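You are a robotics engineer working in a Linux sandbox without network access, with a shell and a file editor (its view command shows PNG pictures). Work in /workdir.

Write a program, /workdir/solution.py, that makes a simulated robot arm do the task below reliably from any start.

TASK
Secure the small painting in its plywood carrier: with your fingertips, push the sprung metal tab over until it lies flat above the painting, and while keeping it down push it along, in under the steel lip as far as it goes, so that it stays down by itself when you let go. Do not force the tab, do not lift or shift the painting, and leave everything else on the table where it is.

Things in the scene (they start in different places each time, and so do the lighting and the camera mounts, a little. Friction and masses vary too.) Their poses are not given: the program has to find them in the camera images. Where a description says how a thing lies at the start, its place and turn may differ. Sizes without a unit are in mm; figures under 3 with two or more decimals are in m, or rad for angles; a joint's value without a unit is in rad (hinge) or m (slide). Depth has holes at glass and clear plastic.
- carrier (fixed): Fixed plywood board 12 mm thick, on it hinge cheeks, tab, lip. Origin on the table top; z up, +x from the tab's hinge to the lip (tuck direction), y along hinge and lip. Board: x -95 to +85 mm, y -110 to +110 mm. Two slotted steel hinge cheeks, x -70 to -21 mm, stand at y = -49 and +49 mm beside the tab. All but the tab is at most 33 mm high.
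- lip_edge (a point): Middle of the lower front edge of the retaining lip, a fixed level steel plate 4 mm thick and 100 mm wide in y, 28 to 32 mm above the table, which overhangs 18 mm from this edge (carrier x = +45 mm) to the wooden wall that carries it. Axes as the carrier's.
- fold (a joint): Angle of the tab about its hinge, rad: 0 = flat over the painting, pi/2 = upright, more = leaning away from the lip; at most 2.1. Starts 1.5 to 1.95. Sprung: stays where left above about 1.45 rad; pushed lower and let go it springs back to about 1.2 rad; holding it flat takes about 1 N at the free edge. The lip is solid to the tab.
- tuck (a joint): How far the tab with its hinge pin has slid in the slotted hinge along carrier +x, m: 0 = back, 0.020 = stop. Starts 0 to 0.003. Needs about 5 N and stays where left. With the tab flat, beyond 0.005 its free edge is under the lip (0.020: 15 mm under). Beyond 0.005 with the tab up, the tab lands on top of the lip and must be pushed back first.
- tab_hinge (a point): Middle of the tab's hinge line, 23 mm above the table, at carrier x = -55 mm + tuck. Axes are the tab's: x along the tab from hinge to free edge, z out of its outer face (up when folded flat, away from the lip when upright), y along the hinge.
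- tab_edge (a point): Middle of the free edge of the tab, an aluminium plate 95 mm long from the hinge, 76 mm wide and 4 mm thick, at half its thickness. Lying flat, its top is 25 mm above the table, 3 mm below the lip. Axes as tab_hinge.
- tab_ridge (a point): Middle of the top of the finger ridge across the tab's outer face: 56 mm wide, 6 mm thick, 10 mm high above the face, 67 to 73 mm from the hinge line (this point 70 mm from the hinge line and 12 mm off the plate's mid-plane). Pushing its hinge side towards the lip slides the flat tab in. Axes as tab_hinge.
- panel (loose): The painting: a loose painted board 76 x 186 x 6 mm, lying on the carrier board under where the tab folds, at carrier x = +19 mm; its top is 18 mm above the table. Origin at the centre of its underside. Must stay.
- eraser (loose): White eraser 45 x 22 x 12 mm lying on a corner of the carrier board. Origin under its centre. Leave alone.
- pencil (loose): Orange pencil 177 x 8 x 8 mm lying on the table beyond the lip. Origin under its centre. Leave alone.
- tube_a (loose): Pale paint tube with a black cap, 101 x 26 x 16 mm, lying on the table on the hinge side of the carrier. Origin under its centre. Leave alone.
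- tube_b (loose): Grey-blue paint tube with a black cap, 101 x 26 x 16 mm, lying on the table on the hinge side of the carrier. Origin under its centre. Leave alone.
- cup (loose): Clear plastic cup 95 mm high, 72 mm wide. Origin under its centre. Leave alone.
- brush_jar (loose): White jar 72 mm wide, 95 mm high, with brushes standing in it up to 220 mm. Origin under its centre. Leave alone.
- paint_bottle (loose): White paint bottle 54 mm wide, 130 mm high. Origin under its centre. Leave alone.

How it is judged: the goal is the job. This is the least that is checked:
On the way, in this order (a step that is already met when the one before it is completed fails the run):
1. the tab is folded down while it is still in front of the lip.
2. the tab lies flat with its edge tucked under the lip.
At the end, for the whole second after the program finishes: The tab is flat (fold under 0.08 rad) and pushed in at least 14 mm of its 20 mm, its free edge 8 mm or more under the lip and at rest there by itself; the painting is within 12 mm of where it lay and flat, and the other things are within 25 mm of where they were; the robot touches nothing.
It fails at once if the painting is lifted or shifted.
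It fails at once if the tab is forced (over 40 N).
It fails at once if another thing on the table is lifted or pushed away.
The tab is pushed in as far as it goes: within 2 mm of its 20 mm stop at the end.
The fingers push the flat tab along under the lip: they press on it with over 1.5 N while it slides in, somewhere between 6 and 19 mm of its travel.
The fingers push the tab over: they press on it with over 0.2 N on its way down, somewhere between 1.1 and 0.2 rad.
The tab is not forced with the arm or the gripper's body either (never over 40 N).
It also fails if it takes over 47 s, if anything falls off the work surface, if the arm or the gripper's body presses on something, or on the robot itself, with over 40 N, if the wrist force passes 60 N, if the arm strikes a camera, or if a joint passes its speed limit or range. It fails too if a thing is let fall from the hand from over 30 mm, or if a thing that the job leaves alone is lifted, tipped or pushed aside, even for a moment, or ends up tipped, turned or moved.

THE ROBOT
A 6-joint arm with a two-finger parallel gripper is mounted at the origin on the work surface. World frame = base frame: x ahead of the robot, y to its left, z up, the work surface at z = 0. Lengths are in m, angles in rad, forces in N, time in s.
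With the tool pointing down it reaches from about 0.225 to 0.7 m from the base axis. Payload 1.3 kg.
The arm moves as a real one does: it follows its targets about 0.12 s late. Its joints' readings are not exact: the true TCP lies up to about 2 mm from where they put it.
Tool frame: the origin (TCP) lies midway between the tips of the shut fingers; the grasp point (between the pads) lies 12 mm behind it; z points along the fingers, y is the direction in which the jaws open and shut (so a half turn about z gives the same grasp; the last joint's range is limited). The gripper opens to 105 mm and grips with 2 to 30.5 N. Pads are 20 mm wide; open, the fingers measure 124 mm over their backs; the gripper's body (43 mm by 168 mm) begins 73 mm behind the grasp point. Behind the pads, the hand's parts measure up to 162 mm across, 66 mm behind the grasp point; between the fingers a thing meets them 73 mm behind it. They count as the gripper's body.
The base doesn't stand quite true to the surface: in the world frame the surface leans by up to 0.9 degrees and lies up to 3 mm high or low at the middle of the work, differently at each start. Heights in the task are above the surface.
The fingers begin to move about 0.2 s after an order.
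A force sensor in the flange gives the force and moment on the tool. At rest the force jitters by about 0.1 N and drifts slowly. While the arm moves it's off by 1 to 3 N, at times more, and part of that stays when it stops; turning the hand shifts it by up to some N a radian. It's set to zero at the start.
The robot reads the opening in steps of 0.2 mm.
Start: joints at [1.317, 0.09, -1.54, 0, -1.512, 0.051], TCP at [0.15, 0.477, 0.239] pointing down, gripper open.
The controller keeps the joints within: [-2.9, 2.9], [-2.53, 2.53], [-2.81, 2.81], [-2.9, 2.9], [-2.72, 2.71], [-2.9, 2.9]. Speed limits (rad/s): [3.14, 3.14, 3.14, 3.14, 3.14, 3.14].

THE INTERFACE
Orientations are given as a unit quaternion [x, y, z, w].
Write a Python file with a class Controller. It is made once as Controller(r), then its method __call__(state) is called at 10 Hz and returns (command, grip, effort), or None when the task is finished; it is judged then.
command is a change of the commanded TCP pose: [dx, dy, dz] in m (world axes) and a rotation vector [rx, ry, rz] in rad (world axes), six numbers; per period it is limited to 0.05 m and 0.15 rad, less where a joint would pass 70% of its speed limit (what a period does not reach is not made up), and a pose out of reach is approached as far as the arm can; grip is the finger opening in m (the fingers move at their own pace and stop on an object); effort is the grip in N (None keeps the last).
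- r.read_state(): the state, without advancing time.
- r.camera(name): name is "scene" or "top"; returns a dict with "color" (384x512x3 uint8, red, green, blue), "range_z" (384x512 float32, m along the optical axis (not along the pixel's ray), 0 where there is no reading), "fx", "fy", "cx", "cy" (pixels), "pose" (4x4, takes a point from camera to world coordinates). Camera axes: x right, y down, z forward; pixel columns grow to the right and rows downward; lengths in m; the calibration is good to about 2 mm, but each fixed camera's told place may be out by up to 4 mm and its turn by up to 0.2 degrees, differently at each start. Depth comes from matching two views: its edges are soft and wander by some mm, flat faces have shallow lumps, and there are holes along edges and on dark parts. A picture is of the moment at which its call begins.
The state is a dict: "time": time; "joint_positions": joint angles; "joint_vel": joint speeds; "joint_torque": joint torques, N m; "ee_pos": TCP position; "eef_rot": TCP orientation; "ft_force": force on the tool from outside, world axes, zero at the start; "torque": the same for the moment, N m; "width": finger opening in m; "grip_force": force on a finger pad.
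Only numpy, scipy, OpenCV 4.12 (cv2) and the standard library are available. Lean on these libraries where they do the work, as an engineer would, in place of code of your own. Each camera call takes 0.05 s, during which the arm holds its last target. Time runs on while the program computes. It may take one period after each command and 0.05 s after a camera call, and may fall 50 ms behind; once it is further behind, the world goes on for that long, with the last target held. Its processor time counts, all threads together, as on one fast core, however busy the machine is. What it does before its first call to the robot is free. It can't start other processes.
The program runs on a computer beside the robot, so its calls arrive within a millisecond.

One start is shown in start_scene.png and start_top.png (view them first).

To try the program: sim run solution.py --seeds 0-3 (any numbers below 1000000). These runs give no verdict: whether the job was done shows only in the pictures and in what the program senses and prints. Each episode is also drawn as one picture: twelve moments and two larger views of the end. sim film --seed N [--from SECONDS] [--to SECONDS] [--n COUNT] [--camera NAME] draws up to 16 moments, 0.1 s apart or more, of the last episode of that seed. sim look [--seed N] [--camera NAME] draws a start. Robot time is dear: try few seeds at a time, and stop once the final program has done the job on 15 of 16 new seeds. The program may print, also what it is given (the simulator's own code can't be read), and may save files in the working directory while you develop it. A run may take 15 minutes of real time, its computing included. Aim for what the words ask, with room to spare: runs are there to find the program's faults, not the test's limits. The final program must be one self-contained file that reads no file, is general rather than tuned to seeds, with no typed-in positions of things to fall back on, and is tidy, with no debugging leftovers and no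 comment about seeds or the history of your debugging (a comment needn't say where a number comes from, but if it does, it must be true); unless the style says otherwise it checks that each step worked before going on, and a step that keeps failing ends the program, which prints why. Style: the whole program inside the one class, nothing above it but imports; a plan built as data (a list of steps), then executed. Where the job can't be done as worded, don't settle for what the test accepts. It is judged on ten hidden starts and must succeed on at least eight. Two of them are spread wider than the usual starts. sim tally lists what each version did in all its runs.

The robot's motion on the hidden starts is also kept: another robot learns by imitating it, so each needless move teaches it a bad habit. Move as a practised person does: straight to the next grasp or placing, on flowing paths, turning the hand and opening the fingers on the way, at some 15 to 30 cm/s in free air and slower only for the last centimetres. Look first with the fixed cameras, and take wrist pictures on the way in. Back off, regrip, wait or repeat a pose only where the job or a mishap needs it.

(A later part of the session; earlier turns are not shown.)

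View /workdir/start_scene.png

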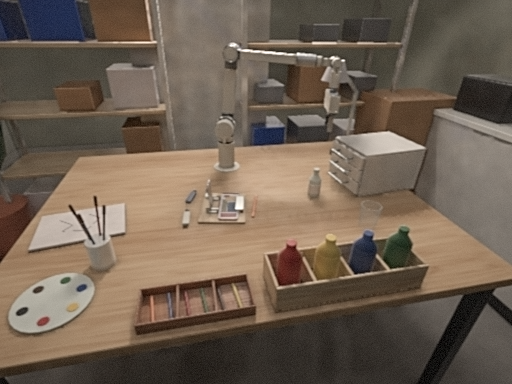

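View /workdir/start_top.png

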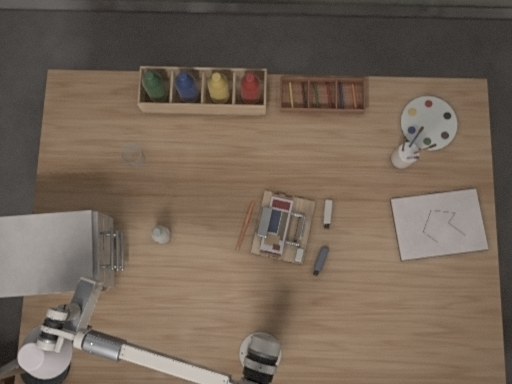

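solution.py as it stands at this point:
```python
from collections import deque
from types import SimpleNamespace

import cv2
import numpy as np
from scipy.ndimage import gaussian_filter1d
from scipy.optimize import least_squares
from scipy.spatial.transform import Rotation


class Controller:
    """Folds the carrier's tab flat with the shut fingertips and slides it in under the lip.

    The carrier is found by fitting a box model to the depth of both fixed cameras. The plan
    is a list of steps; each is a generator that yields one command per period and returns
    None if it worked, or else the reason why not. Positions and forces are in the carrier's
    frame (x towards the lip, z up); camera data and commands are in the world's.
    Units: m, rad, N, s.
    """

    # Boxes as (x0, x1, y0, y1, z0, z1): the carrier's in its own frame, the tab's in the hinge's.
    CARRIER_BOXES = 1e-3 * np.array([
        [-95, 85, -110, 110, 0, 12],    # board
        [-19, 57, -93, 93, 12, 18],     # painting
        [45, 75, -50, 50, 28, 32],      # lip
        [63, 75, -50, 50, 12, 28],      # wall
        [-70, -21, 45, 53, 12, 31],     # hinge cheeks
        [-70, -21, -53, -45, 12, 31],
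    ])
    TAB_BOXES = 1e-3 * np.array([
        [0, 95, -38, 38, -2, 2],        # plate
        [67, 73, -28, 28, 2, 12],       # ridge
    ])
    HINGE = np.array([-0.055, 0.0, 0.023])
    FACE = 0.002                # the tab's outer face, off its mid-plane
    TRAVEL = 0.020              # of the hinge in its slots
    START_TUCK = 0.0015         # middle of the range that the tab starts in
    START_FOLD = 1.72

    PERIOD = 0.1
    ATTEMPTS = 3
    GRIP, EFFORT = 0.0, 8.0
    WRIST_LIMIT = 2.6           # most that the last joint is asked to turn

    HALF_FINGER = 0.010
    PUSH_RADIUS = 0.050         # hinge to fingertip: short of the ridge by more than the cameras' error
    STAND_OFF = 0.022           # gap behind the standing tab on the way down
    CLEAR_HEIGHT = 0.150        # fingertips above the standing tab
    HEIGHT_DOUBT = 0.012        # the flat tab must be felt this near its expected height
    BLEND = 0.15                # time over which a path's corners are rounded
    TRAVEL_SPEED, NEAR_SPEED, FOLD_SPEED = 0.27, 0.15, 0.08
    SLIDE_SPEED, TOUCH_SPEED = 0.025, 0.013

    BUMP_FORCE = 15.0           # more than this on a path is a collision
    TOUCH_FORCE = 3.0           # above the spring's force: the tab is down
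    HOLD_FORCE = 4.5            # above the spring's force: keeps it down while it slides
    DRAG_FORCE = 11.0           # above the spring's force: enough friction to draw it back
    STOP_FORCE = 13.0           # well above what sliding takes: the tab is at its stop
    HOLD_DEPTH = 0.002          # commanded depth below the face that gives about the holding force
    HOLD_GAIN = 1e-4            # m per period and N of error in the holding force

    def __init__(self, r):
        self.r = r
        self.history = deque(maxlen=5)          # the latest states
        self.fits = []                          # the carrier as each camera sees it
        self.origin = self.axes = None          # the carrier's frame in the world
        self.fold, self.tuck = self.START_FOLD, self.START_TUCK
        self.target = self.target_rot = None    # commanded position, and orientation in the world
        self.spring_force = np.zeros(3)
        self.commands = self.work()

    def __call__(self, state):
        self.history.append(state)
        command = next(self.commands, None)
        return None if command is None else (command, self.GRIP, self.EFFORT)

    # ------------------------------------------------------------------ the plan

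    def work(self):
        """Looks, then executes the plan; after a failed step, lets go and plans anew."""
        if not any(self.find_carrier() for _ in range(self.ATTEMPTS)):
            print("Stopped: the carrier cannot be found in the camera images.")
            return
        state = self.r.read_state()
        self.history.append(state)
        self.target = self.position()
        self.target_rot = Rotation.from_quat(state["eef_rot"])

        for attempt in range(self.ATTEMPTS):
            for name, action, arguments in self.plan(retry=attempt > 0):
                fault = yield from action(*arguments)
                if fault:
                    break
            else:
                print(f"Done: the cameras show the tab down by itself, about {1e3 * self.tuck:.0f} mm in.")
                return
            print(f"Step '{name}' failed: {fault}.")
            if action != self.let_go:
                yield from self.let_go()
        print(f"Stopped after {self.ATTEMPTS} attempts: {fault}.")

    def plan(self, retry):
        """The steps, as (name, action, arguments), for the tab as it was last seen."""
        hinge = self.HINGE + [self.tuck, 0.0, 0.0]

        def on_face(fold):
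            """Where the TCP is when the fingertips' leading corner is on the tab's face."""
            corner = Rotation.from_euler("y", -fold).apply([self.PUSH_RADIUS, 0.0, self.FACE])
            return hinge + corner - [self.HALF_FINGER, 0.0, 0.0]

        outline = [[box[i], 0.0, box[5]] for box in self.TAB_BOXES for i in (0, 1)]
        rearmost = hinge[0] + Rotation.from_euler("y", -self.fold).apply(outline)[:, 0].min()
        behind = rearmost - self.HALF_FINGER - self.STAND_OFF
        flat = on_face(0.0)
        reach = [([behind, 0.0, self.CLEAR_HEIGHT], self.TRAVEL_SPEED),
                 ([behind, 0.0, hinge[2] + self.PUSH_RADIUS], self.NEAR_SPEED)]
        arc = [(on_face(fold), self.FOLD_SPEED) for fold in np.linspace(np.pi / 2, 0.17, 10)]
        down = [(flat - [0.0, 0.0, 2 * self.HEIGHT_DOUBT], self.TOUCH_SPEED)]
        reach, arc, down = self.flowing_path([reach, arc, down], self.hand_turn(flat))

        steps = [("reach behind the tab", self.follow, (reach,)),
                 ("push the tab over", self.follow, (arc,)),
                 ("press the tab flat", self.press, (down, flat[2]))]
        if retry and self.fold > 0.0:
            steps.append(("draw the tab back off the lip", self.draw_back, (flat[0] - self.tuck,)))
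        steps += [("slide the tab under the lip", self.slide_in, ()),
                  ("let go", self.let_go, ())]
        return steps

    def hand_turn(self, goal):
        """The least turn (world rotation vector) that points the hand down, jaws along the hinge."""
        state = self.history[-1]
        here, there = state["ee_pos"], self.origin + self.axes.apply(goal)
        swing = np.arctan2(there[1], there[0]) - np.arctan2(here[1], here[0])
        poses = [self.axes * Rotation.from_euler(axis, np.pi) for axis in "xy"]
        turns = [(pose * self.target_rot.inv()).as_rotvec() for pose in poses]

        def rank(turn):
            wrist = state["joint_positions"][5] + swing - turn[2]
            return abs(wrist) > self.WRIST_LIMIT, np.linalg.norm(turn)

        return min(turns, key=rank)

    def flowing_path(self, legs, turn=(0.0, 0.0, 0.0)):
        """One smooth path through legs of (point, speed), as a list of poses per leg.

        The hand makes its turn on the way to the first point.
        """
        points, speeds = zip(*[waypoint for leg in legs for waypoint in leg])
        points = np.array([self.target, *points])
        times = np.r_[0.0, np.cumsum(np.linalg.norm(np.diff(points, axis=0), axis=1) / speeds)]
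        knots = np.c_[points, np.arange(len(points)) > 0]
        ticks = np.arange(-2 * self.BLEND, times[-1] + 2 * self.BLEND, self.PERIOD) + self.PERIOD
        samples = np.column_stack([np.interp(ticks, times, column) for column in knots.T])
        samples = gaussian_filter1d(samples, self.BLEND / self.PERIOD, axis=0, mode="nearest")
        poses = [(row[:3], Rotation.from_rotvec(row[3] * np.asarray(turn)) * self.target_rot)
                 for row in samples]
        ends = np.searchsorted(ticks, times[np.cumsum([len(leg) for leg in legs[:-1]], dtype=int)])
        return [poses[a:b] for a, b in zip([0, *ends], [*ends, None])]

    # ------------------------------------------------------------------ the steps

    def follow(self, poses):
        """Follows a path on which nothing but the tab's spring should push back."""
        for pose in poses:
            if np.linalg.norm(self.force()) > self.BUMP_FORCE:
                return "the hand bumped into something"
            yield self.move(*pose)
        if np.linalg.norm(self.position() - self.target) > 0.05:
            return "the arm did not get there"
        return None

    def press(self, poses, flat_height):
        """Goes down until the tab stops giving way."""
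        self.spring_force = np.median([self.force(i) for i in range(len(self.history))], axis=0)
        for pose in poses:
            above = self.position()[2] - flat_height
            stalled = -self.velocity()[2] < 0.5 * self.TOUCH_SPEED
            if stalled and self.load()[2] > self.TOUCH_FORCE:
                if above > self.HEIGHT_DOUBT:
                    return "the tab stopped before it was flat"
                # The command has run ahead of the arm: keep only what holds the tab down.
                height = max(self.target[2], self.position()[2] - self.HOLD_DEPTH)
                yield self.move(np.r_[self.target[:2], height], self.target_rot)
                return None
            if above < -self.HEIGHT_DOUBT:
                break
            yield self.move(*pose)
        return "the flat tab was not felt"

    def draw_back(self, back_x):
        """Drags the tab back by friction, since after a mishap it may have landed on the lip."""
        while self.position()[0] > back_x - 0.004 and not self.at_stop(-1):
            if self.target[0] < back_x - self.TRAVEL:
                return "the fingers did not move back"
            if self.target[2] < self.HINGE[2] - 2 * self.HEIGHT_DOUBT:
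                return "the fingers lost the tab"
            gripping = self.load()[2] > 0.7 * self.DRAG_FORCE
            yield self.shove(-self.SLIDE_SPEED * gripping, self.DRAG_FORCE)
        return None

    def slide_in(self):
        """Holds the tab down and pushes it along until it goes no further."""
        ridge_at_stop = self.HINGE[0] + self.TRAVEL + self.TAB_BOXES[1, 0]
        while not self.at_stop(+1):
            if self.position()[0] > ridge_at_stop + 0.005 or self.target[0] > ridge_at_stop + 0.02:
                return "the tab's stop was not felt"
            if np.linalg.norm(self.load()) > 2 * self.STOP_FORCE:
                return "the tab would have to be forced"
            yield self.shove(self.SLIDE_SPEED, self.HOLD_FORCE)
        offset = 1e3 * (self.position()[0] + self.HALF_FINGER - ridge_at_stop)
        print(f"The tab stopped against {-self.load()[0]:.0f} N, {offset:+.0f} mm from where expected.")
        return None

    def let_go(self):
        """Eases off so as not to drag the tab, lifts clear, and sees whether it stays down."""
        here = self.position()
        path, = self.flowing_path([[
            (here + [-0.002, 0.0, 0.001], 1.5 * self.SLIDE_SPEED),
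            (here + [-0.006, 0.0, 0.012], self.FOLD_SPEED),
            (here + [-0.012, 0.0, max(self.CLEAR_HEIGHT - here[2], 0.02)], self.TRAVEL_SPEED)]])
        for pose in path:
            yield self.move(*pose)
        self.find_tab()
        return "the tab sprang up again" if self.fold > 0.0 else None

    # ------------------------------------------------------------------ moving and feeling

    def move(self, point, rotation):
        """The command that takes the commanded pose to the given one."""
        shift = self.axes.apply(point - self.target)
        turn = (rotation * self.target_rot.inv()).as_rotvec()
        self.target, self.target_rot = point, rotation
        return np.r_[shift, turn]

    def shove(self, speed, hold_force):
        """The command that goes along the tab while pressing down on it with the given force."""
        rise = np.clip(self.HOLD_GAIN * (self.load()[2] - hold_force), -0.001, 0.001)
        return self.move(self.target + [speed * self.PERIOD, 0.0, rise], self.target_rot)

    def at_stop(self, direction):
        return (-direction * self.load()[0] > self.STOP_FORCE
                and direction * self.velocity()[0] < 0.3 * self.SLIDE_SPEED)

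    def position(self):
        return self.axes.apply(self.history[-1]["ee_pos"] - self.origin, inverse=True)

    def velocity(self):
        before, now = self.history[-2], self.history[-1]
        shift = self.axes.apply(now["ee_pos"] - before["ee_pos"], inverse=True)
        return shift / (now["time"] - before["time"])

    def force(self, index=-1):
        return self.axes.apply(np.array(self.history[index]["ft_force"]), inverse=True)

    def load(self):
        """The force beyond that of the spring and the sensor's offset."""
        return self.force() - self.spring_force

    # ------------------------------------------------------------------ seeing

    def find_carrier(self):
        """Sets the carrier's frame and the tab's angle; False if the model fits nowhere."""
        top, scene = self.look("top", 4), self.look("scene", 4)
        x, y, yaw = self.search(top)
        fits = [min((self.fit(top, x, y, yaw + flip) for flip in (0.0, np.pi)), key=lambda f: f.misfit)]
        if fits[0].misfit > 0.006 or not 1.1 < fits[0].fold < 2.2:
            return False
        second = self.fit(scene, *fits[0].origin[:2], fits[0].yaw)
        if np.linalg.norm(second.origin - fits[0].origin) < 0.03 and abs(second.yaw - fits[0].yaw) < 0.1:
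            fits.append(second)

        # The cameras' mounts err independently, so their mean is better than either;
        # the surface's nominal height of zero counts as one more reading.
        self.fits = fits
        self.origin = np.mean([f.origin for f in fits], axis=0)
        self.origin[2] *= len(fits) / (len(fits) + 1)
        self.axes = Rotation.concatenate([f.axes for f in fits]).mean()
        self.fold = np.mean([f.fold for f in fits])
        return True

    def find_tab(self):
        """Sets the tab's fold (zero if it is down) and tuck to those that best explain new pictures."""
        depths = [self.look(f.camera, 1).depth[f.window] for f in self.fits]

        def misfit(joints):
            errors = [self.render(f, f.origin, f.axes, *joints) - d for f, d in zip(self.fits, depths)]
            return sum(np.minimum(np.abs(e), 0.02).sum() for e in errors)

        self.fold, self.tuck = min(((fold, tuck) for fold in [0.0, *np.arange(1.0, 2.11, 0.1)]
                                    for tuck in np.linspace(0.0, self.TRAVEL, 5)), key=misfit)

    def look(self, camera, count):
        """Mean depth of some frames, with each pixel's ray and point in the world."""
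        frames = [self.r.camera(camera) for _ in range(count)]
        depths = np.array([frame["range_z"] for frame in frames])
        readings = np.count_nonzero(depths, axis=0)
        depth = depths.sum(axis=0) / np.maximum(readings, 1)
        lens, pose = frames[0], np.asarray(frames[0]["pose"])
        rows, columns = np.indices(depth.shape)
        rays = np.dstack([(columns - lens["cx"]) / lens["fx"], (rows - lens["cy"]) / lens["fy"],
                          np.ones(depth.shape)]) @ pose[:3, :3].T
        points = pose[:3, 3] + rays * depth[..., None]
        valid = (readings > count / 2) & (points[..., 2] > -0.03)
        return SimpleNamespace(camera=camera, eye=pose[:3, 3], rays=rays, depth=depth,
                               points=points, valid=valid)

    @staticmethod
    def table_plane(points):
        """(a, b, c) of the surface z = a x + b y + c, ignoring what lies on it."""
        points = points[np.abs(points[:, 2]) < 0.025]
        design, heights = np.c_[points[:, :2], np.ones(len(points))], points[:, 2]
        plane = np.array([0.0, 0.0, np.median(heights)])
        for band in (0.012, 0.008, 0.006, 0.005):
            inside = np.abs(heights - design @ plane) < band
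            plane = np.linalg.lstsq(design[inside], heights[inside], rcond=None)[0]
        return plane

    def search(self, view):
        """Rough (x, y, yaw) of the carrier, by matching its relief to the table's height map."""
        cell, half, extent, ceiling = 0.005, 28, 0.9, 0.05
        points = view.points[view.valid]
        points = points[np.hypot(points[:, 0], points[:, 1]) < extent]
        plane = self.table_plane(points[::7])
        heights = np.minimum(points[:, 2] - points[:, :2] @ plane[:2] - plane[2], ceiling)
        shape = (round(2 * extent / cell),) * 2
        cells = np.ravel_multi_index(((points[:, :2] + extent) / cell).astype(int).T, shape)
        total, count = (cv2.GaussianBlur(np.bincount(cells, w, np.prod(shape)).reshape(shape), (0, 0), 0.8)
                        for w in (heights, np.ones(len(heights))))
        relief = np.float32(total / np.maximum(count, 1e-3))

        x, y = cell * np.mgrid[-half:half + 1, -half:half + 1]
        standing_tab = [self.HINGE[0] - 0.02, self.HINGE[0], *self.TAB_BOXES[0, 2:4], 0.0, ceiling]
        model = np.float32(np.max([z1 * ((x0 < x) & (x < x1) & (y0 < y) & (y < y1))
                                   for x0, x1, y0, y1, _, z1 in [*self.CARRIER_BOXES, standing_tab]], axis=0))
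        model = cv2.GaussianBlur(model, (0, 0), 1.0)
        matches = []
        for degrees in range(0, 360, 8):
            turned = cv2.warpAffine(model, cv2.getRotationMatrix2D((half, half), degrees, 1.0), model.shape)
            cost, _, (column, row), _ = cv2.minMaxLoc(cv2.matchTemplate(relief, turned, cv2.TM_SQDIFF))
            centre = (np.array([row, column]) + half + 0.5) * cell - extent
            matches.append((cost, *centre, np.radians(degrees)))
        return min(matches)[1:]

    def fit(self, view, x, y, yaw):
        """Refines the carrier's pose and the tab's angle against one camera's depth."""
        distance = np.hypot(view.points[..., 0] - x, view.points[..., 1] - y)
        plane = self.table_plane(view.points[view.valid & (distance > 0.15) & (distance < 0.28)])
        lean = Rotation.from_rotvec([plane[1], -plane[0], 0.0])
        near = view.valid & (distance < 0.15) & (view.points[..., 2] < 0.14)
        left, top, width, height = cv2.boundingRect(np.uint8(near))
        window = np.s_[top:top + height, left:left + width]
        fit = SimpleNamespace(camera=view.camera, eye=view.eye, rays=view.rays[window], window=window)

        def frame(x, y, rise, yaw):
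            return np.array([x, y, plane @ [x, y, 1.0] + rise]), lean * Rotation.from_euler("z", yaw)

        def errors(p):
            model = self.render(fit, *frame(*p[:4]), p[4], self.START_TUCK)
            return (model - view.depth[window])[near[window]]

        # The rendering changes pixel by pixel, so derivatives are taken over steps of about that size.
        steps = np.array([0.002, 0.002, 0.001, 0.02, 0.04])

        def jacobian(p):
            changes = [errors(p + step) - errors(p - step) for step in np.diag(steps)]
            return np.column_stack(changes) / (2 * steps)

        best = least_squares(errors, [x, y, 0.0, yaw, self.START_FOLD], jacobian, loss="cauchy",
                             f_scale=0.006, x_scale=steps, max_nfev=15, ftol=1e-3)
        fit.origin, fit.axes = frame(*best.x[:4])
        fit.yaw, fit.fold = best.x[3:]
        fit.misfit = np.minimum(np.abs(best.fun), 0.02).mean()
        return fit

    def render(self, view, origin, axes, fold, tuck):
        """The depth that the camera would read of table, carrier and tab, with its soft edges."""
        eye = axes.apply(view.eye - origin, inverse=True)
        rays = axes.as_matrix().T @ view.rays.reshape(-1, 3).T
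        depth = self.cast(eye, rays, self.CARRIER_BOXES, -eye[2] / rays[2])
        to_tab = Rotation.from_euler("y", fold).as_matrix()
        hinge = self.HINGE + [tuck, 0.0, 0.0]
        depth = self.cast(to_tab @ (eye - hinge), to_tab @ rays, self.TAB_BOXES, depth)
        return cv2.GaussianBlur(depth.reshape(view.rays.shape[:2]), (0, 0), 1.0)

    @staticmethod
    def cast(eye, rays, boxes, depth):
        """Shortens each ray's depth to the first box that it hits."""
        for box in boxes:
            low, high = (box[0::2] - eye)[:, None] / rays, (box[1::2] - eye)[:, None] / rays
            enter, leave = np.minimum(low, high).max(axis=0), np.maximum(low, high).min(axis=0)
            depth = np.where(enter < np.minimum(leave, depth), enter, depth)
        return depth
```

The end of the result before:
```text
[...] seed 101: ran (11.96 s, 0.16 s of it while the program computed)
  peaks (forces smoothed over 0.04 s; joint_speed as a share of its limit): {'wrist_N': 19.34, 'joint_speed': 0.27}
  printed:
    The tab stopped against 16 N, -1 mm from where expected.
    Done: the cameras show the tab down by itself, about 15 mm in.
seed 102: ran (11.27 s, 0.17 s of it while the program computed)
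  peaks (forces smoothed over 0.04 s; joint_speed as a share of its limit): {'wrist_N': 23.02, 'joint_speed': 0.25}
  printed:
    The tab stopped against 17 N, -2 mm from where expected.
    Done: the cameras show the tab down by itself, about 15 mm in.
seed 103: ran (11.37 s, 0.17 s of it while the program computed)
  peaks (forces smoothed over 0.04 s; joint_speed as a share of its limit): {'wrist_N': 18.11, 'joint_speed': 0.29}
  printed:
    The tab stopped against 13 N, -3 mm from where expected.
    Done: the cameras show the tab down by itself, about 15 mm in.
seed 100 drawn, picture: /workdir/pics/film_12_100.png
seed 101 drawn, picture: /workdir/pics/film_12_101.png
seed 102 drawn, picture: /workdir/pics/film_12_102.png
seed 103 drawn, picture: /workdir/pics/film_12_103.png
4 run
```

```bash
cd /workdir; cat solution.py logwrap.txt - > probe.py <<'E'
Logged=Controller
class Controller(Logged):
    def slide_in(self):
        f=yield from super().slide_in(); self.stop=self.position(); return f
    def work(self):
        yield from super().work()
        self.ph='reach-w'
        for i in range(3): yield self.move(self.target,self.target_rot)
        for f in self.fits:
            d=self.look(f.camera,4).depth[f.window]; T=np.arange(0.008,.031,.001)
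            c=[np.minimum(np.abs(self.render(f,f.origin,f.axes,0,t)-d),.02).sum() for t in T]
            print('fine',f.camera,T[np.argmin(c)],np.round(np.array(c)-min(c),2))
        fr=[self.r.camera('scene') for _ in range(4)]
        cv2.imwrite('end%d.png'%(self.origin[0]*1e3),cv2.resize(np.mean([k['color'] for k in fr],0)[self.fits[1].window][...,::-1],None,fx=9,fy=9,interpolation=cv2.INTER_CUBIC))
        a,=self.flowing_path([[(self.stop+[-.012,0,.025],.2),(self.stop+[-.012,0,.003],.04)]])
        for p in a: yield self.move(*p)
        self.ph='probe'
        while self.force()[0]>-14 and self.target[0]<self.stop[0]+.014: yield self.move(self.target+[.001,0,0],self.target_rot)
        print('first stop',self.stop,'second',self.position())
        self.ph='reach-o'
        yield from self.let_go()
E
sim run probe.py --seeds 100,102 | grep -v -E '^    (reach|push|press)' | cut -c1-200; ls end*
```

View /workdir/pics/film_12_100.png

```text
seed 100: ran (17.32 s, 0.22 s of it while the program computed)
  peaks (forces smoothed over 0.04 s; joint_speed as a share of its limit): {'wrist_N': 23.37, 'joint_speed': 0.2}
  printed:
    [ WARN:0@8.449] global loadsave.cpp:1063 imwrite_ Unsupported depth image for selected encoder is fallbacked to CV_8U.
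    fits [[0.5812, 0.1122, -0.0005, 1.0305, 1.5393, 0.003], [0.5863, 0.1203, 0.004, 1.0506, 1.5227, 0.0035]] 1.5309972907459006 0.0015
    slide th  6.12 cmd  -11.6    0.0   20.2 pos  -13.3   -0.9   21.8 F   -0.9    2.5    9.0 ([0.222, 0.52, -1.493, 0.0, -1.135, -0.819], [0.5779, 0.1044, 0.0231])
    slide th  6.22 cmd   -9.1    0.0   20.6 pos  -13.3   -0.9   21.8 F   -1.8    2.2    9.0 
    slide th  6.32 cmd   -6.6    0.0   21.1 pos  -13.3   -0.8   21.7 F   -4.9    1.5   11.6 
    slide th  6.42 cmd   -4.1    0.0   21.6 pos  -12.1   -0.8   21.6 F   -5.8    1.4   10.7 
    slide th  6.52 cmd   -1.6    0.0   22.0 pos  -10.0   -0.8   21.7 F   -6.1    1.4   10.0 
    slide th  6.62 cmd    0.9    0.0   22.4 pos   -7.8   -0.7   21.7 F   -6.1    0.6    9.2 
    slide th  6.72 cmd    3.4    0.0   22.6 pos   -5.5   -0.7   21.8 F   -5.4   -0.3    8.2 
    slide th  6.82 cmd    5.9    0.0   22.8 pos   -3.2   -0.7   21.8 F   -6.1    0.1    7.3 
    slide th  6.92 cmd    8.4    0.0   22.9 pos   -0.9   -0.6   21.8 F   -5.6    0.5    7.0 
    slide th  7.02 cmd   10.9    0.0   23.0 pos    1.5   -0.6   21.8 F   -5.3   -0.0    6.7 
    slide th  7.12 cmd   13.4    0.0   23.0 pos    4.0   -0.6   21.8 F   -5.5   -0.4    6.4 
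    slide th  7.22 cmd   15.9    0.0   23.2 pos    5.9   -0.5   21.8 F   -7.4    0.1    7.7 
    slide th  7.32 cmd   18.4    0.0   23.4 pos    8.0   -0.5   21.8 F   -7.7    0.3    8.0 
    slide th  7.42 cmd   20.9    0.0   23.5 pos   10.6   -0.5   21.8 F   -6.5    1.1    6.5 
    slide th  7.52 cmd   23.4    0.0   23.6 pos   13.2   -0.4   21.8 F   -6.2   -0.3    6.6 
    slide th  7.62 cmd   25.9    0.0   23.6 pos   15.7   -0.3   21.7 F   -6.6   -0.2    6.0 
    slide th  7.72 cmd   28.4    0.0   23.5 pos   18.3   -0.3   21.7 F   -5.4    0.2    5.6 
    slide th  7.82 cmd   30.9    0.0   23.6 pos   20.8   -0.2   21.7 F   -6.0    0.6    6.1 
    slide th  7.92 cmd   33.4    0.0   23.6 pos   23.3   -0.2   21.6 F   -5.9    0.2    6.1 
    slide th  8.02 cmd   35.9    0.0   23.9 pos   23.4   -0.3   21.2 F  -12.5    0.9    8.9 
    The tab stopped against 16 N, +2 mm from where expected.
    let go    8.12 cmd   35.7   -0.0   23.9 pos   23.5   -0.4   20.9 F  -17.1    2.2   10.8 ([0.269, 0.604, -1.378, -0.007, -1.185, -0.763], [0.5961, 0.1364, 0.0219])
    let go    8.22 cmd   35.2   -0.0   23.8 pos   23.6   -0.5   20.7 F  -19.9    2.8   12.9 
    let go    8.32 cmd   33.8   -0.1   23.6 pos   23.6   -0.5   20.7 F  -20.0    3.2   12.9 
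    let go    8.42 cmd   31.5   -0.1   23.4 pos   23.6   -0.5   20.7 F  -19.7    3.1   13.0 
    let go    8.52 cmd   28.4   -0.2   23.6 pos   23.6   -0.5   20.6 F  -19.5    2.9   13.3 
    let go    8.62 cmd   25.1   -0.3   25.2 pos   23.5   -0.5   20.5 F  -15.2    3.8   14.3 
    let go    8.72 cmd   21.9   -0.3   30.1 pos   23.4   -0.4   21.0 F   -9.1    1.7   10.5 
    let go    8.82 cmd   19.3   -0.4   40.6 pos   23.3   -0.1   22.0 F   -1.9   -1.5    2.1 
    let go    8.92 cmd   17.1   -0.4   57.5 pos   21.6    1.7   25.1 F   -0.1    0.8    0.5 
    let go    9.02 cmd   15.4   -0.4   79.2 pos   18.7    2.2   35.7 F   -0.5    0.1    1.2 
    let go    9.12 cmd   14.0   -0.4  102.3 pos   15.4    2.8   51.8 F   -2.1    2.0   -1.7 
    let go    9.22 cmd   12.9   -0.4  122.9 pos   13.9    2.3   73.3 F   -1.4   -0.4   -0.5 
    let go    9.32 cmd   12.2   -0.4  137.6 pos   12.9    1.8   96.3 F   -1.7   -0.9   -2.5 
    let go    9.42 cmd   11.7   -0.4  145.7 pos   12.2    1.4  117.1 F    0.2    0.6    1.7 
    let go    9.52 cmd   11.6   -0.4  148.9 pos   11.7    1.1  132.7 F   -0.3    1.0   -0.2 
    let go    9.62 cmd   11.5   -0.4  149.8 pos   11.5    0.6  142.5 F   -0.2    0.6    0.3 
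    seen 0.0 0.015
    Done: the cameras show the tab down by itself, about 15 mm in.
    fine top 0.017000000000000008 [0.35 0.3  0.25 0.19 0.14 0.09 0.05 0.02 0.01 0.   0.03 0.05 0.09 0.15
     0.21 0.29 0.37 0.43 0.52 0.59 0.66 0.74 0.81]
    fine scene 0.01800000000000001 [0.69 0.61 0.53 0.45 0.4  0.28 0.2  0.11 0.06 0.   0.   0.04 0.14 0.22
     0.33 0.4  0.51 0.61 0.73 0.79 0.84 0.89 0.96]
    probe    12.42 cmd   12.5   -0.4   24.0 pos   11.6   -0.4   24.5 F   -0.3    0.9    0.6 
    probe    12.52 cmd   13.5   -0.4   24.0 pos   11.6   -0.4   24.3 F   -0.3    0.6    0.5 
    probe    12.62 cmd   14.5   -0.4   24.0 pos   11.5   -0.3   23.7 F    0.7    0.6    1.9 
    probe    12.72 cmd   15.5   -0.4   24.0 pos   11.6   -0.5   23.1 F   -0.8    1.2    1.8 
    probe    12.82 cmd   16.5   -0.4   24.0 pos   12.0   -0.5   22.7 F   -2.0    1.1    1.5 
    probe    12.92 cmd   17.5   -0.4   24.0 pos   13.7   -0.7   23.0 F   -1.1    1.2    0.6 
    probe    13.02 cmd   18.5   -0.4   24.0 pos   15.5   -0.6   23.4 F   -1.0    0.7    0.9 
    probe    13.12 cmd   19.5   -0.4   24.0 pos   17.0   -0.5   23.8 F   -1.4    0.5    1.0 
    probe    13.22 cmd   20.5   -0.4   24.0 pos   18.2   -0.4   24.0 F   -1.3    0.7    0.8 
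    probe    13.32 cmd   21.5   -0.4   24.0 pos   19.4   -0.4   24.1 F   -1.3    0.7    0.6 
    probe    13.42 cmd   22.5   -0.4   24.0 pos   20.4   -0.4   24.1 F   -1.0    0.9    0.8 
    probe    13.52 cmd   23.5   -0.4   24.0 pos   21.5   -0.4   24.2 F   -0.8    0.6    0.7 
    probe    13.62 cmd   24.5   -0.4   24.0 pos   22.5   -0.4   24.2 F   -1.1    0.6    0.5 
    probe    13.72 cmd   25.5   -0.4   24.0 pos   23.0   -0.4   24.1 F   -3.1    0.4    1.3 
    probe    13.82 cmd   26.5   -0.4   24.0 pos   23.1   -0.3   23.6 F   -4.4   -0.5    0.9 
    probe    13.92 cmd   27.5   -0.4   24.0 pos   23.2   -0.3   23.1 F   -6.2    0.1    0.4 
    probe    14.02 cmd   28.5   -0.4   24.0 pos   23.3   -0.3   22.6 F   -7.5    0.0    0.8 
    probe    14.12 cmd   29.5   -0.4   24.0 pos   23.4   -0.3   22.2 F   -9.0    0.3    1.7 
    probe    14.22 cmd   30.5   -0.4   24.0 pos   23.4   -0.4   22.0 F  -11.3    0.6    2.3 
    probe    14.32 cmd   31.5   -0.4   24.0 pos   23.4   -0.4   21.9 F  -13.0    1.3    3.3 
    first stop [ 0.02352745 -0.00038492  0.02092845] second [ 0.02348337 -0.00049062  0.02171251]
    seen 0.0 0.015
seed 102: ran (17.17 s, 0.17 s of it while the program computed)
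  peaks (forces smoothed over 0.04 s; joint_speed as a share of its limit): {'wrist_N': 23.02, 'joint_speed': 0.25}
  printed:
    [ WARN:0@8.652] global loadsave.cpp:1063 imwrite_ Unsupported depth image for selected encoder is fallbacked to CV_8U.
    fits [[0.4795, 0.047, 0.0012, 1.3561, 1.8729, 0.0026], [0.4693, 0.041, -0.0007, 1.3356, 1.6776, 0.0037]] 1.7752811967620516 0.0015
    slide th  6.47 cmd  -11.5    0.0   21.0 pos  -13.2   -0.5   22.0 F   -0.5    4.1   13.7 ([0.11, 0.203, -1.9, 0.016, -1.035, -1.243], [0.472, 0.0307, 0.022])
    slide th  6.57 cmd   -9.0    0.0   21.8 pos  -13.2   -0.5   22.0 F   -2.0    2.7   13.1 
    slide th  6.67 cmd   -6.5    0.0   22.4 pos  -13.0   -0.3   22.1 F   -4.8   -0.4   10.9 
    slide th  6.77 cmd   -4.0    0.0   22.6 pos  -11.4   -0.1   22.4 F   -4.8   -2.2    6.6 
    slide th  6.87 cmd   -1.5    0.0   22.7 pos   -9.2    0.6   22.5 F   -5.4   -2.0    5.8 
    slide th  6.97 cmd    1.0    0.0   22.8 pos   -6.9    0.9   22.4 F   -5.0   -1.6    5.9 
    slide th  7.07 cmd    3.5    0.0   22.8 pos   -4.5    1.0   22.5 F   -4.9   -1.6    4.4 
    slide th  7.17 cmd    6.0    0.0   22.8 pos   -2.1    1.2   22.4 F   -5.0   -1.2    5.5 
    slide th  7.27 cmd    8.5    0.0   22.9 pos    0.4    1.2   22.4 F   -5.0   -1.4    5.5 
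    slide th  7.37 cmd   11.0    0.0   22.9 pos    2.9    1.2   22.4 F   -4.9   -1.6    5.1 
    slide th  7.47 cmd   13.5    0.0   22.9 pos    5.4    1.1   22.4 F   -5.1   -2.3    4.7 
    slide th  7.57 cmd   16.0    0.0   22.9 pos    7.8    1.3   22.4 F   -5.4   -1.0    5.3 
    slide th  7.67 cmd   18.5    0.0   22.9 pos   10.3    1.3   22.4 F   -4.9   -2.0    5.0 
    slide th  7.77 cmd   21.0    0.0   23.0 pos   12.7    1.6   22.3 F   -5.6   -0.7    5.1 
    slide th  7.87 cmd   23.5    0.0   23.1 pos   15.0    1.8   22.2 F   -5.6   -0.8    6.0 
    slide th  7.97 cmd   26.0    0.0   23.2 pos   17.4    1.9   22.2 F   -5.4   -0.5    6.2 
    slide th  8.07 cmd   28.5    0.0   23.1 pos   19.8    2.0   22.1 F   -6.6   -0.6    4.4 
    slide th  8.17 cmd   31.0    0.0   23.3 pos   20.0    2.0   21.9 F  -13.4   -1.5    6.5 
    The tab stopped against 17 N, -2 mm from where expected.
    let go    8.27 cmd   30.8    0.0   23.3 pos   20.1    1.9   21.7 F  -18.1   -1.3    7.8 ([0.183, 0.233, -1.865, 0.004, -1.051, -1.161], [0.477, 0.0638, 0.0221])
    let go    8.37 cmd   30.2    0.1   23.3 pos   20.1    1.9   21.5 F  -21.0   -1.4    8.9 
    let go    8.47 cmd   28.8    0.3   23.3 pos   20.1    1.9   21.5 F  -21.2   -1.3    8.8 
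    let go    8.57 cmd   26.5    0.7   23.4 pos   20.1    1.9   21.5 F  -21.2   -1.2    8.9 
    let go    8.67 cmd   23.5    1.1   24.2 pos   20.1    1.9   21.5 F  -19.0   -0.3    9.1 
    let go    8.77 cmd   20.3    1.5   27.1 pos   20.0    1.8   21.5 F  -14.3    0.6    9.5 
    let go    8.87 cmd   17.3    1.7   34.0 pos   19.9    2.1   22.2 F   -7.2   -1.4    4.2 
    let go    8.97 cmd   14.9    1.9   47.0 pos   19.5    2.9   23.9 F   -1.1   -1.1    0.6 
    let go    9.07 cmd   12.9    1.9   66.2 pos   18.0    4.9   30.5 F   -0.4   -0.5    0.2 
    let go    9.17 cmd   11.3    1.9   89.1 pos   15.0    6.6   42.6 F   -0.7    0.0    0.1 
    let go    9.27 cmd   10.1    1.9  111.8 pos   13.1    6.4   61.1 F   -0.9    1.2   -0.0 
    let go    9.37 cmd    9.1    1.9  130.2 pos   11.9    5.8   83.4 F    0.6    0.1    0.1 
    let go    9.47 cmd    8.5    1.9  141.9 pos   10.9    5.2  105.9 F    0.5    0.5    0.0 
    let go    9.57 cmd    8.2    1.9  147.5 pos   10.2    4.6  124.6 F    0.8   -0.6    0.4 
    let go    9.67 cmd    8.1    1.9  149.4 pos    9.6    4.3  137.5 F    0.6   -1.0    0.0 
    let go    9.77 cmd    8.1    1.9  149.9 pos    9.3    3.6  145.1 F    0.2    0.5    0.4 
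    seen 0.0 0.015
    Done: the cameras show the tab down by itself, about 15 mm in.
    fine top 0.013000000000000005 [0.24 0.16 0.11 0.06 0.02 0.   0.02 0.05 0.11 0.17 0.25 0.33 0.41 0.49
     0.57 0.66 0.74 0.83 0.92 1.01 1.08 1.16 1.25]
    fine scene 0.01800000000000001 [0.42 0.38 0.37 0.31 0.24 0.19 0.15 0.11 0.08 0.09 0.   0.01 0.14 0.21
     0.15 0.14 0.27 0.39 0.36 0.34 0.38 0.54 0.54]
    probe    12.57 cmd    9.1    1.9   24.7 pos    8.8    1.8   26.3 F    0.1    0.5    0.1 
    probe    12.67 cmd   10.1    1.9   24.7 pos    8.9    1.9   26.1 F    0.4    0.3    0.2 
    probe    12.77 cmd   11.1    1.9   24.7 pos    9.5    2.2   25.7 F   -0.2    0.2   -0.0 
    probe    12.87 cmd   12.1    1.9   24.7 pos   10.3    2.7   25.3 F   -0.0    0.3    0.3 
    probe    12.97 cmd   13.1    1.9   24.7 pos   11.2    3.2   24.8 F    0.0    0.2    0.0 
    probe    13.07 cmd   14.1    1.9   24.7 pos   11.9    3.5   24.5 F   -0.7    0.1    0.6 
    probe    13.17 cmd   15.1    1.9   24.7 pos   13.1    3.1   24.8 F   -0.4    0.4    0.1 
    probe    13.27 cmd   16.1    1.9   24.7 pos   14.4    2.6   25.2 F    0.1    0.5    0.7 
    probe    13.37 cmd   17.1    1.9   24.7 pos   15.6    2.1   25.6 F   -0.3    0.3    0.5 
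    probe    13.47 cmd   18.1    1.9   24.7 pos   16.7    1.9   25.8 F   -0.0   -0.0   -0.3 
    probe    13.57 cmd   19.1    1.9   24.7 pos   17.7    1.9   25.9 F    0.0    0.6    0.2 
    probe    13.67 cmd   20.1    1.9   24.7 pos   18.7    1.9   25.9 F    0.0    0.2    0.1 
    probe    13.77 cmd   21.1    1.9   24.7 pos   19.5    2.0   25.9 F   -2.7    0.1    0.6 
    probe    13.87 cmd   22.1    1.9   24.7 pos   19.5    2.0   25.8 F   -4.9   -0.3    0.6 
    probe    13.97 cmd   23.1    1.9   24.7 pos   19.6    2.1   25.4 F   -7.1   -0.8   -0.0 
    probe    14.07 cmd   24.1    1.9   24.7 pos   19.7    2.1   25.2 F   -8.8   -1.3   -0.0 
    probe    14.17 cmd   25.1    1.9   24.7 pos   19.7    2.2   24.9 F  -10.6   -1.7   -0.4 
    probe    14.27 cmd   26.1    1.9   24.7 pos   19.8    2.2   24.6 F  -12.2   -1.8   -0.6 
    first stop [0.02007592 0.00194968 0.02167934] second [0.01987983 0.0022279  0.02438711]
    seen 0.0 0.015
seed 100 drawn, picture: /workdir/pics/film_14_100.png
seed 102 drawn, picture: /workdir/pics/film_14_102.png
2 run
end474.png
end583.png
```

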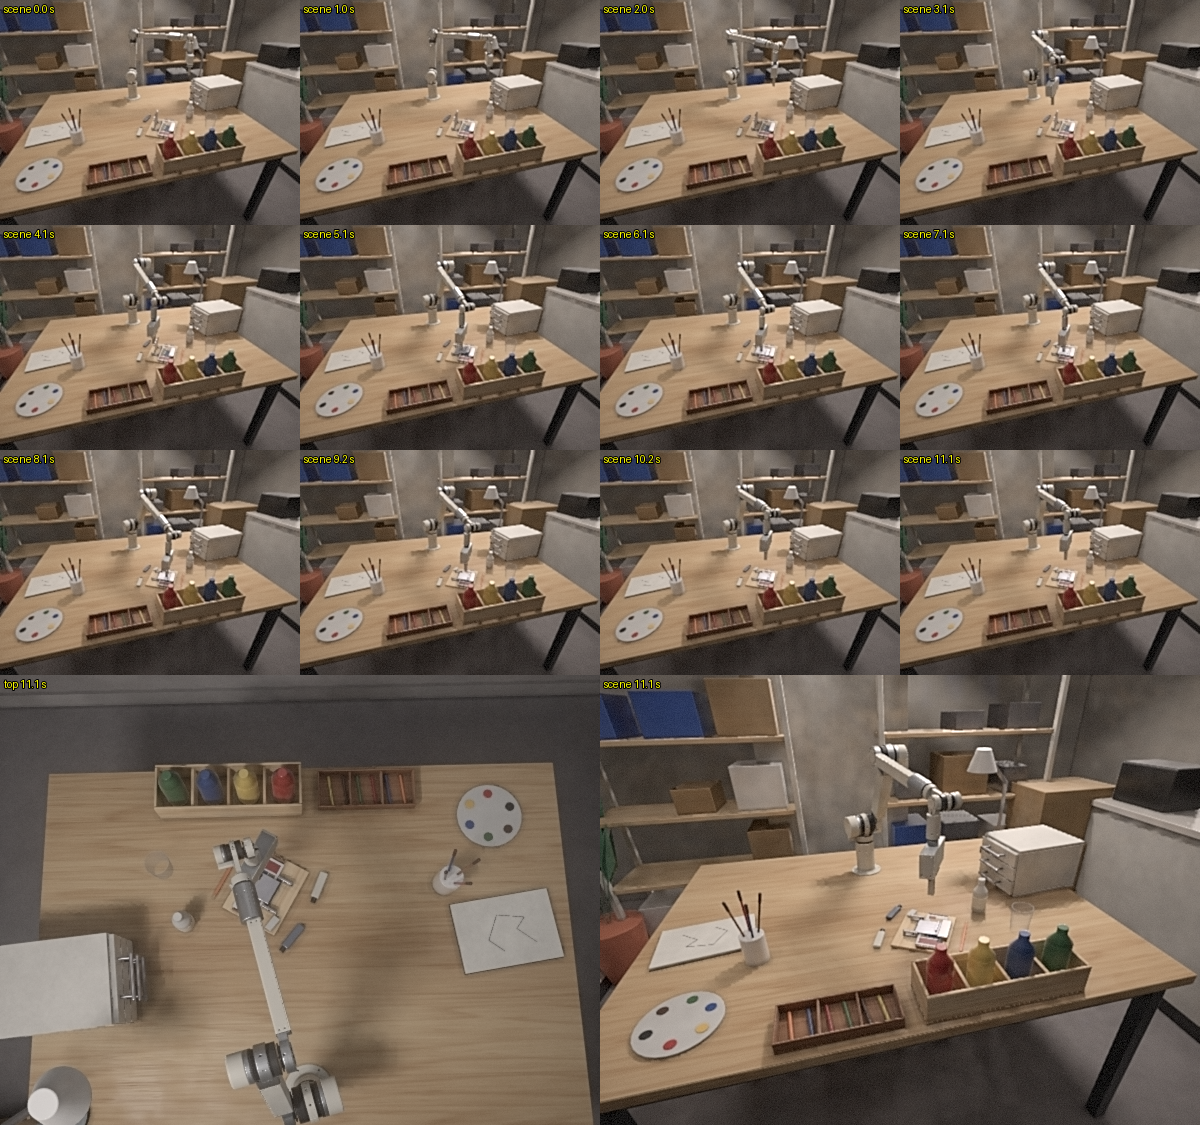

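```bash
cd /workdir; python3 - <<'E'
s=open('solution.py').read()
def rep(a,b):
    global s
    assert s.count(a)==1,a
    s=s.replace(a,b)
rep("""print(f"Done: the cameras show the tab down by itself, about {1e3 * self.tuck:.0f} mm in.")""",
"""print("Done: the cameras show that the tab stays down by itself.")""")
rep("""        self.fold = np.mean([f.fold for f in fits])
""","""        # A tab seen edge-on is hard to read: keep clear of the furthest lean that is seen.
        self.fold = min(max(f.fold for f in fits), self.MAX_FOLD)
""")
rep("""    START_FOLD = 1.72
""","""    START_FOLD = 1.72
    MAX_FOLD = 2.1
""")
rep("not 1.1 < fits[0].fold < 2.2:","not 1.1 < fits[0].fold < self.MAX_FOLD + 0.1:")
rep("""        self.fold, self.tuck = min(((fold, tuck) for fold in [0.0, *np.arange(1.0, 2.11, 0.1)]
                                    for tuck in np.linspace(0.0, self.TRAVEL, 5)), key=misfit)
""","""        folds, tucks = [0.0, *np.linspace(1.0, self.MAX_FOLD, 12)], np.linspace(0.0, self.TRAVEL, 5)
        self.fold, self.tuck = min(product(folds, tucks), key=misfit)
""")
rep("from types import","from itertools import product\nfrom types import")
open('solution.py','w').write(s)
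E
sim run solution.py --seeds 200-203 | grep -v drawn; sim run solution.py --seeds 204-207 | grep -v drawn
```

```text
seed 200: ran (10.69 s, 0.19 s of it while the program computed)
  peaks (forces smoothed over 0.04 s; joint_speed as a share of its limit): {'wrist_N': 22.67, 'joint_speed': 0.23}
  printed:
    The tab stopped against 16 N, +2 mm from where expected.
    Done: the cameras show that the tab stays down by itself.
seed 201: ran (11.39 s, 0.19 s of it while the program computed)
  peaks (forces smoothed over 0.04 s; joint_speed as a share of its limit): {'wrist_N': 17.3, 'joint_speed': 0.26}
  printed:
    The tab stopped against 14 N, -1 mm from where expected.
    Done: the cameras show that the tab stays down by itself.
seed 202: ran (11.88 s, 0.18 s of it while the program computed)
  peaks (forces smoothed over 0.04 s; joint_speed as a share of its limit): {'wrist_N': 19.29, 'joint_speed': 0.28}
  printed:
    The tab stopped against 16 N, +0 mm from where expected.
    Done: the cameras show that the tab stays down by itself.
seed 203: ran (11.39 s, 0.19 s of it while the program computed)
  peaks (forces smoothed over 0.04 s; joint_speed as a share of its limit): {'wrist_N': 19.55, 'joint_speed': 0.21}
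  printed:
    The tab stopped against 13 N, -4 mm from where expected.
    Done: the cameras show that the tab stays down by itself.
4 run
seed 204: ran (11.39 s, 0.19 s of it while the program computed)
  peaks (forces smoothed over 0.04 s; joint_speed as a share of its limit): {'wrist_N': 21.03, 'joint_speed': 0.2}
  printed:
    The tab stopped against 15 N, +2 mm from where expected.
    Done: the cameras show that the tab stays down by itself.
seed 205: ran (11.44 s, 0.24 s of it while the program computed)
  peaks (forces smoothed over 0.04 s; joint_speed as a share of its limit): {'wrist_N': 22.78, 'joint_speed': 0.24}
  printed:
    The tab stopped against 17 N, -2 mm from where expected.
    Done: the cameras show that the tab stays down by itself.
seed 206: ran (11.37 s, 0.17 s of it while the program computed)
  peaks (forces smoothed over 0.04 s; joint_speed as a share of its limit): {'wrist_N': 18.0, 'joint_speed': 0.24}
  printed:
    The tab stopped against 15 N, -2 mm from where expected.
    Done: the cameras show that the tab stays down by itself.
seed 207: ran (10.48 s, 0.18 s of it while the program computed)
  peaks (forces smoothed over 0.04 s; joint_speed as a share of its limit): {'wrist_N': 19.09, 'joint_speed': 0.28}
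  printed:
    The tab stopped against 14 N, -2 mm from where expected.
    Done: the cameras show that the tab stays down by itself.
4 run
```

```bash
cd /workdir; sim run solution.py --seeds 208-211 | grep -v drawn; sim run solution.py --seeds 212-215| grep -v drawn; python3 - <<'E'
import cv2,glob,numpy as np
ims=[]
for s in range(200,216):
    im=cv2.imread(glob.glob(f'pics/film_*_{s}.png')[0])[675:,600:][150:370,100:500]
    im=cv2.resize(im,None,fx=1.25,fy=1.25,interpolation=cv2.INTER_CUBIC); cv2.putText(im,str(s),(5,20),0,.7,(0,255,255),2); ims.append(im)
cv2.imwrite('a.png',np.vstack([np.hstack(ims[i:i+4]) for i in range(0,16,4)]))
E
sim tally
```

View /workdir/a.png

```text
seed 208: ran (10.82 s, 0.22 s of it while the program computed)
  peaks (forces smoothed over 0.04 s; joint_speed as a share of its limit): {'wrist_N': 22.14, 'joint_speed': 0.26}
  printed:
    The tab stopped against 16 N, -0 mm from where expected.
    Done: the cameras show that the tab stays down by itself.
seed 209: ran (11.5 s, 0.2 s of it while the program computed)
  peaks (forces smoothed over 0.04 s; joint_speed as a share of its limit): {'wrist_N': 23.7, 'joint_speed': 0.2}
  printed:
    The tab stopped against 16 N, +2 mm from where expected.
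    Done: the cameras show that the tab stays down by itself.
seed 210: ran (11.58 s, 0.18 s of it while the program computed)
  peaks (forces smoothed over 0.04 s; joint_speed as a share of its limit): {'wrist_N': 17.67, 'joint_speed': 0.25}
  printed:
    The tab stopped against 14 N, +4 mm from where expected.
    Done: the cameras show that the tab stays down by itself.
seed 211: ran (11.09 s, 0.19 s of it while the program computed)
  peaks (forces smoothed over 0.04 s; joint_speed as a share of its limit): {'wrist_N': 17.11, 'joint_speed': 0.28}
  printed:
    The tab stopped against 13 N, +0 mm from where expected.
    Done: the cameras show that the tab stays down by itself.
4 run
seed 212: ran (11.51 s, 0.21 s of it while the program computed)
  peaks (forces smoothed over 0.04 s; joint_speed as a share of its limit): {'wrist_N': 17.09, 'joint_speed': 0.28}
  printed:
    The tab stopped against 13 N, +1 mm from where expected.
    Done: the cameras show that the tab stays down by itself.
seed 213: ran (11.09 s, 0.19 s of it while the program computed)
  peaks (forces smoothed over 0.04 s; joint_speed as a share of its limit): {'wrist_N': 21.54, 'joint_speed': 0.22}
  printed:
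    The tab stopped against 15 N, -3 mm from where expected.
    Done: the cameras show that the tab stays down by itself.
seed 214: ran (11.07 s, 0.17 s of it while the program computed)
  peaks (forces smoothed over 0.04 s; joint_speed as a share of its limit): {'wrist_N': 19.53, 'joint_speed': 0.32}
  printed:
    The tab stopped against 14 N, +1 mm from where expected.
    Done: the cameras show that the tab stays down by itself.
seed 215: ran (11.67 s, 0.17 s of it while the program computed)
  peaks (forces smoothed over 0.04 s; joint_speed as a share of its limit): {'wrist_N': 21.04, 'joint_speed': 0.29}
  printed:
    The tab stopped against 16 N, -3 mm from where expected.
    Done: the cameras show that the tab stays down by itself.
4 run
version 1, grab.py: 4 runs, on seeds 0-3; peak wrist force 0 N, highest fall 0 mm, largest shift of a thing to be left alone 0 mm
version 2, exp1.py: 1 runs, on seeds 0; peak wrist force 27 N, highest fall 0 mm, largest shift of a thing to be left alone 0 mm
version 3, dbg.py: 2 runs, on seeds 9-10; peak wrist force 19 N, highest fall 0 mm, largest shift of a thing to be left alone 0 mm
version 4, fault.py: 1 runs, on seeds 11; peak wrist force 23 N, highest fall 0 mm, largest shift of a thing to be left alone 0 mm
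version 5, solution.py: 4 runs, on seeds 100-103; peak wrist force 23 N, highest fall 0 mm, largest shift of a thing to be left alone 0 mm
version 6, probe.py: 2 runs, on seeds 100,102; peak wrist force 23 N, highest fall 0 mm, largest shift of a thing to be left alone 0 mm
version 7, solution.py as it stands: 16 runs, on seeds 200-215; peak wrist force 24 N, highest fall 0 mm, largest shift of a thing to be left alone 0 mm
```

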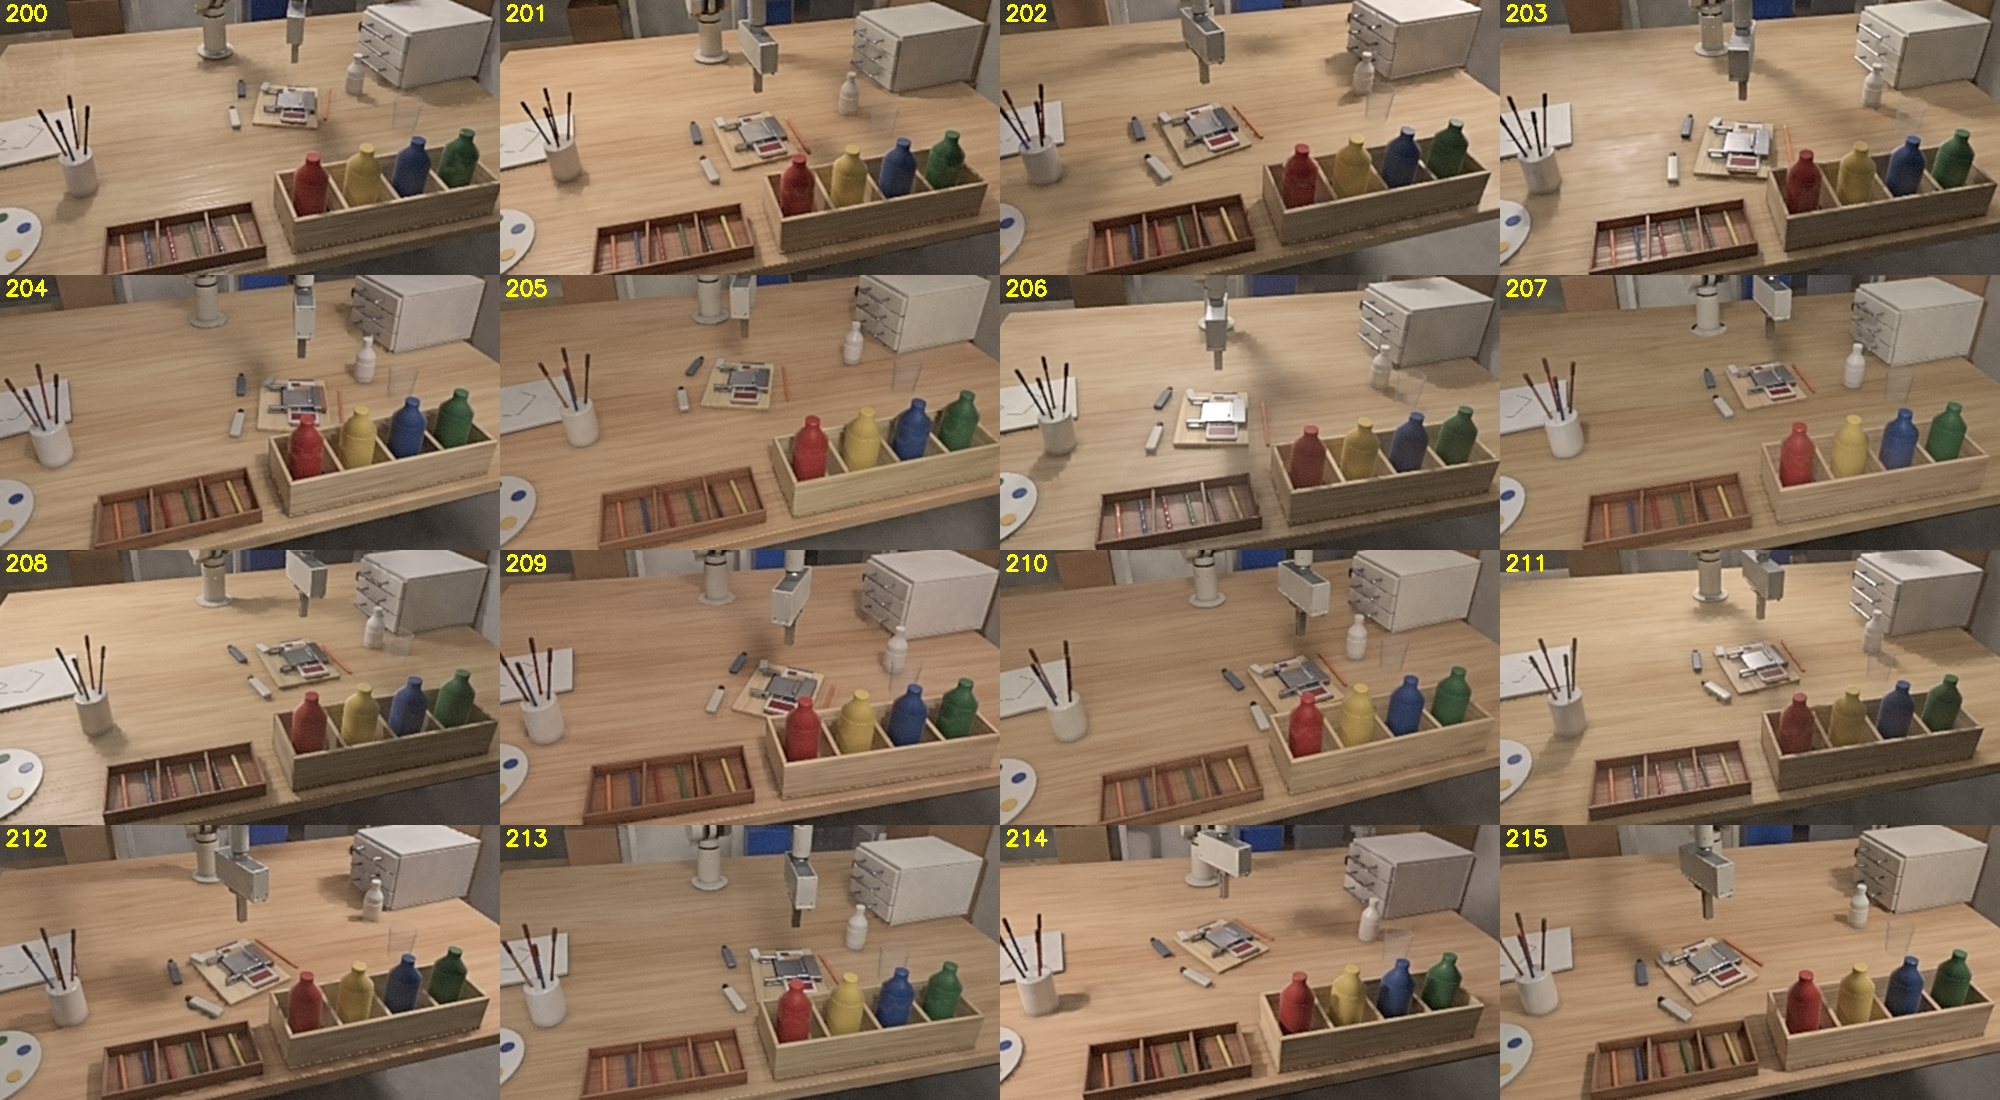

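```bash
cd /workdir; rm -rf data __pycache__ a.png b.png end*.png grab.py v1.py v2.py perc.py exp1.py offline.py dbg.py fault.py probe.py logwrap.txt looks.txt; ls; grep -nE '^[^ ]' solution.py; grep -nE 'open\(|seed|pickle|imwrite|print' solution.py; wc -l solution.py
```

```text
pics
solution.py
start_scene.png
start_top.png
1:from collections import deque
2:from itertools import product
3:from types import SimpleNamespace
5:import cv2
6:import numpy as np
7:from scipy.ndimage import gaussian_filter1d
8:from scipy.optimize import least_squares
9:from scipy.spatial.transform import Rotation
12:class Controller:
84:            print("Stopped: the carrier cannot be found in the camera images.")
97:                print("Done: the cameras show that the tab stays down by itself.")
99:            print(f"Step '{name}' failed: {fault}.")
102:        print(f"Stopped after {self.ATTEMPTS} attempts: {fault}.")
214:        print(f"The tab stopped against {-self.load()[0]:.0f} N, {offset:+.0f} mm from where expected.")
396 solution.py
```

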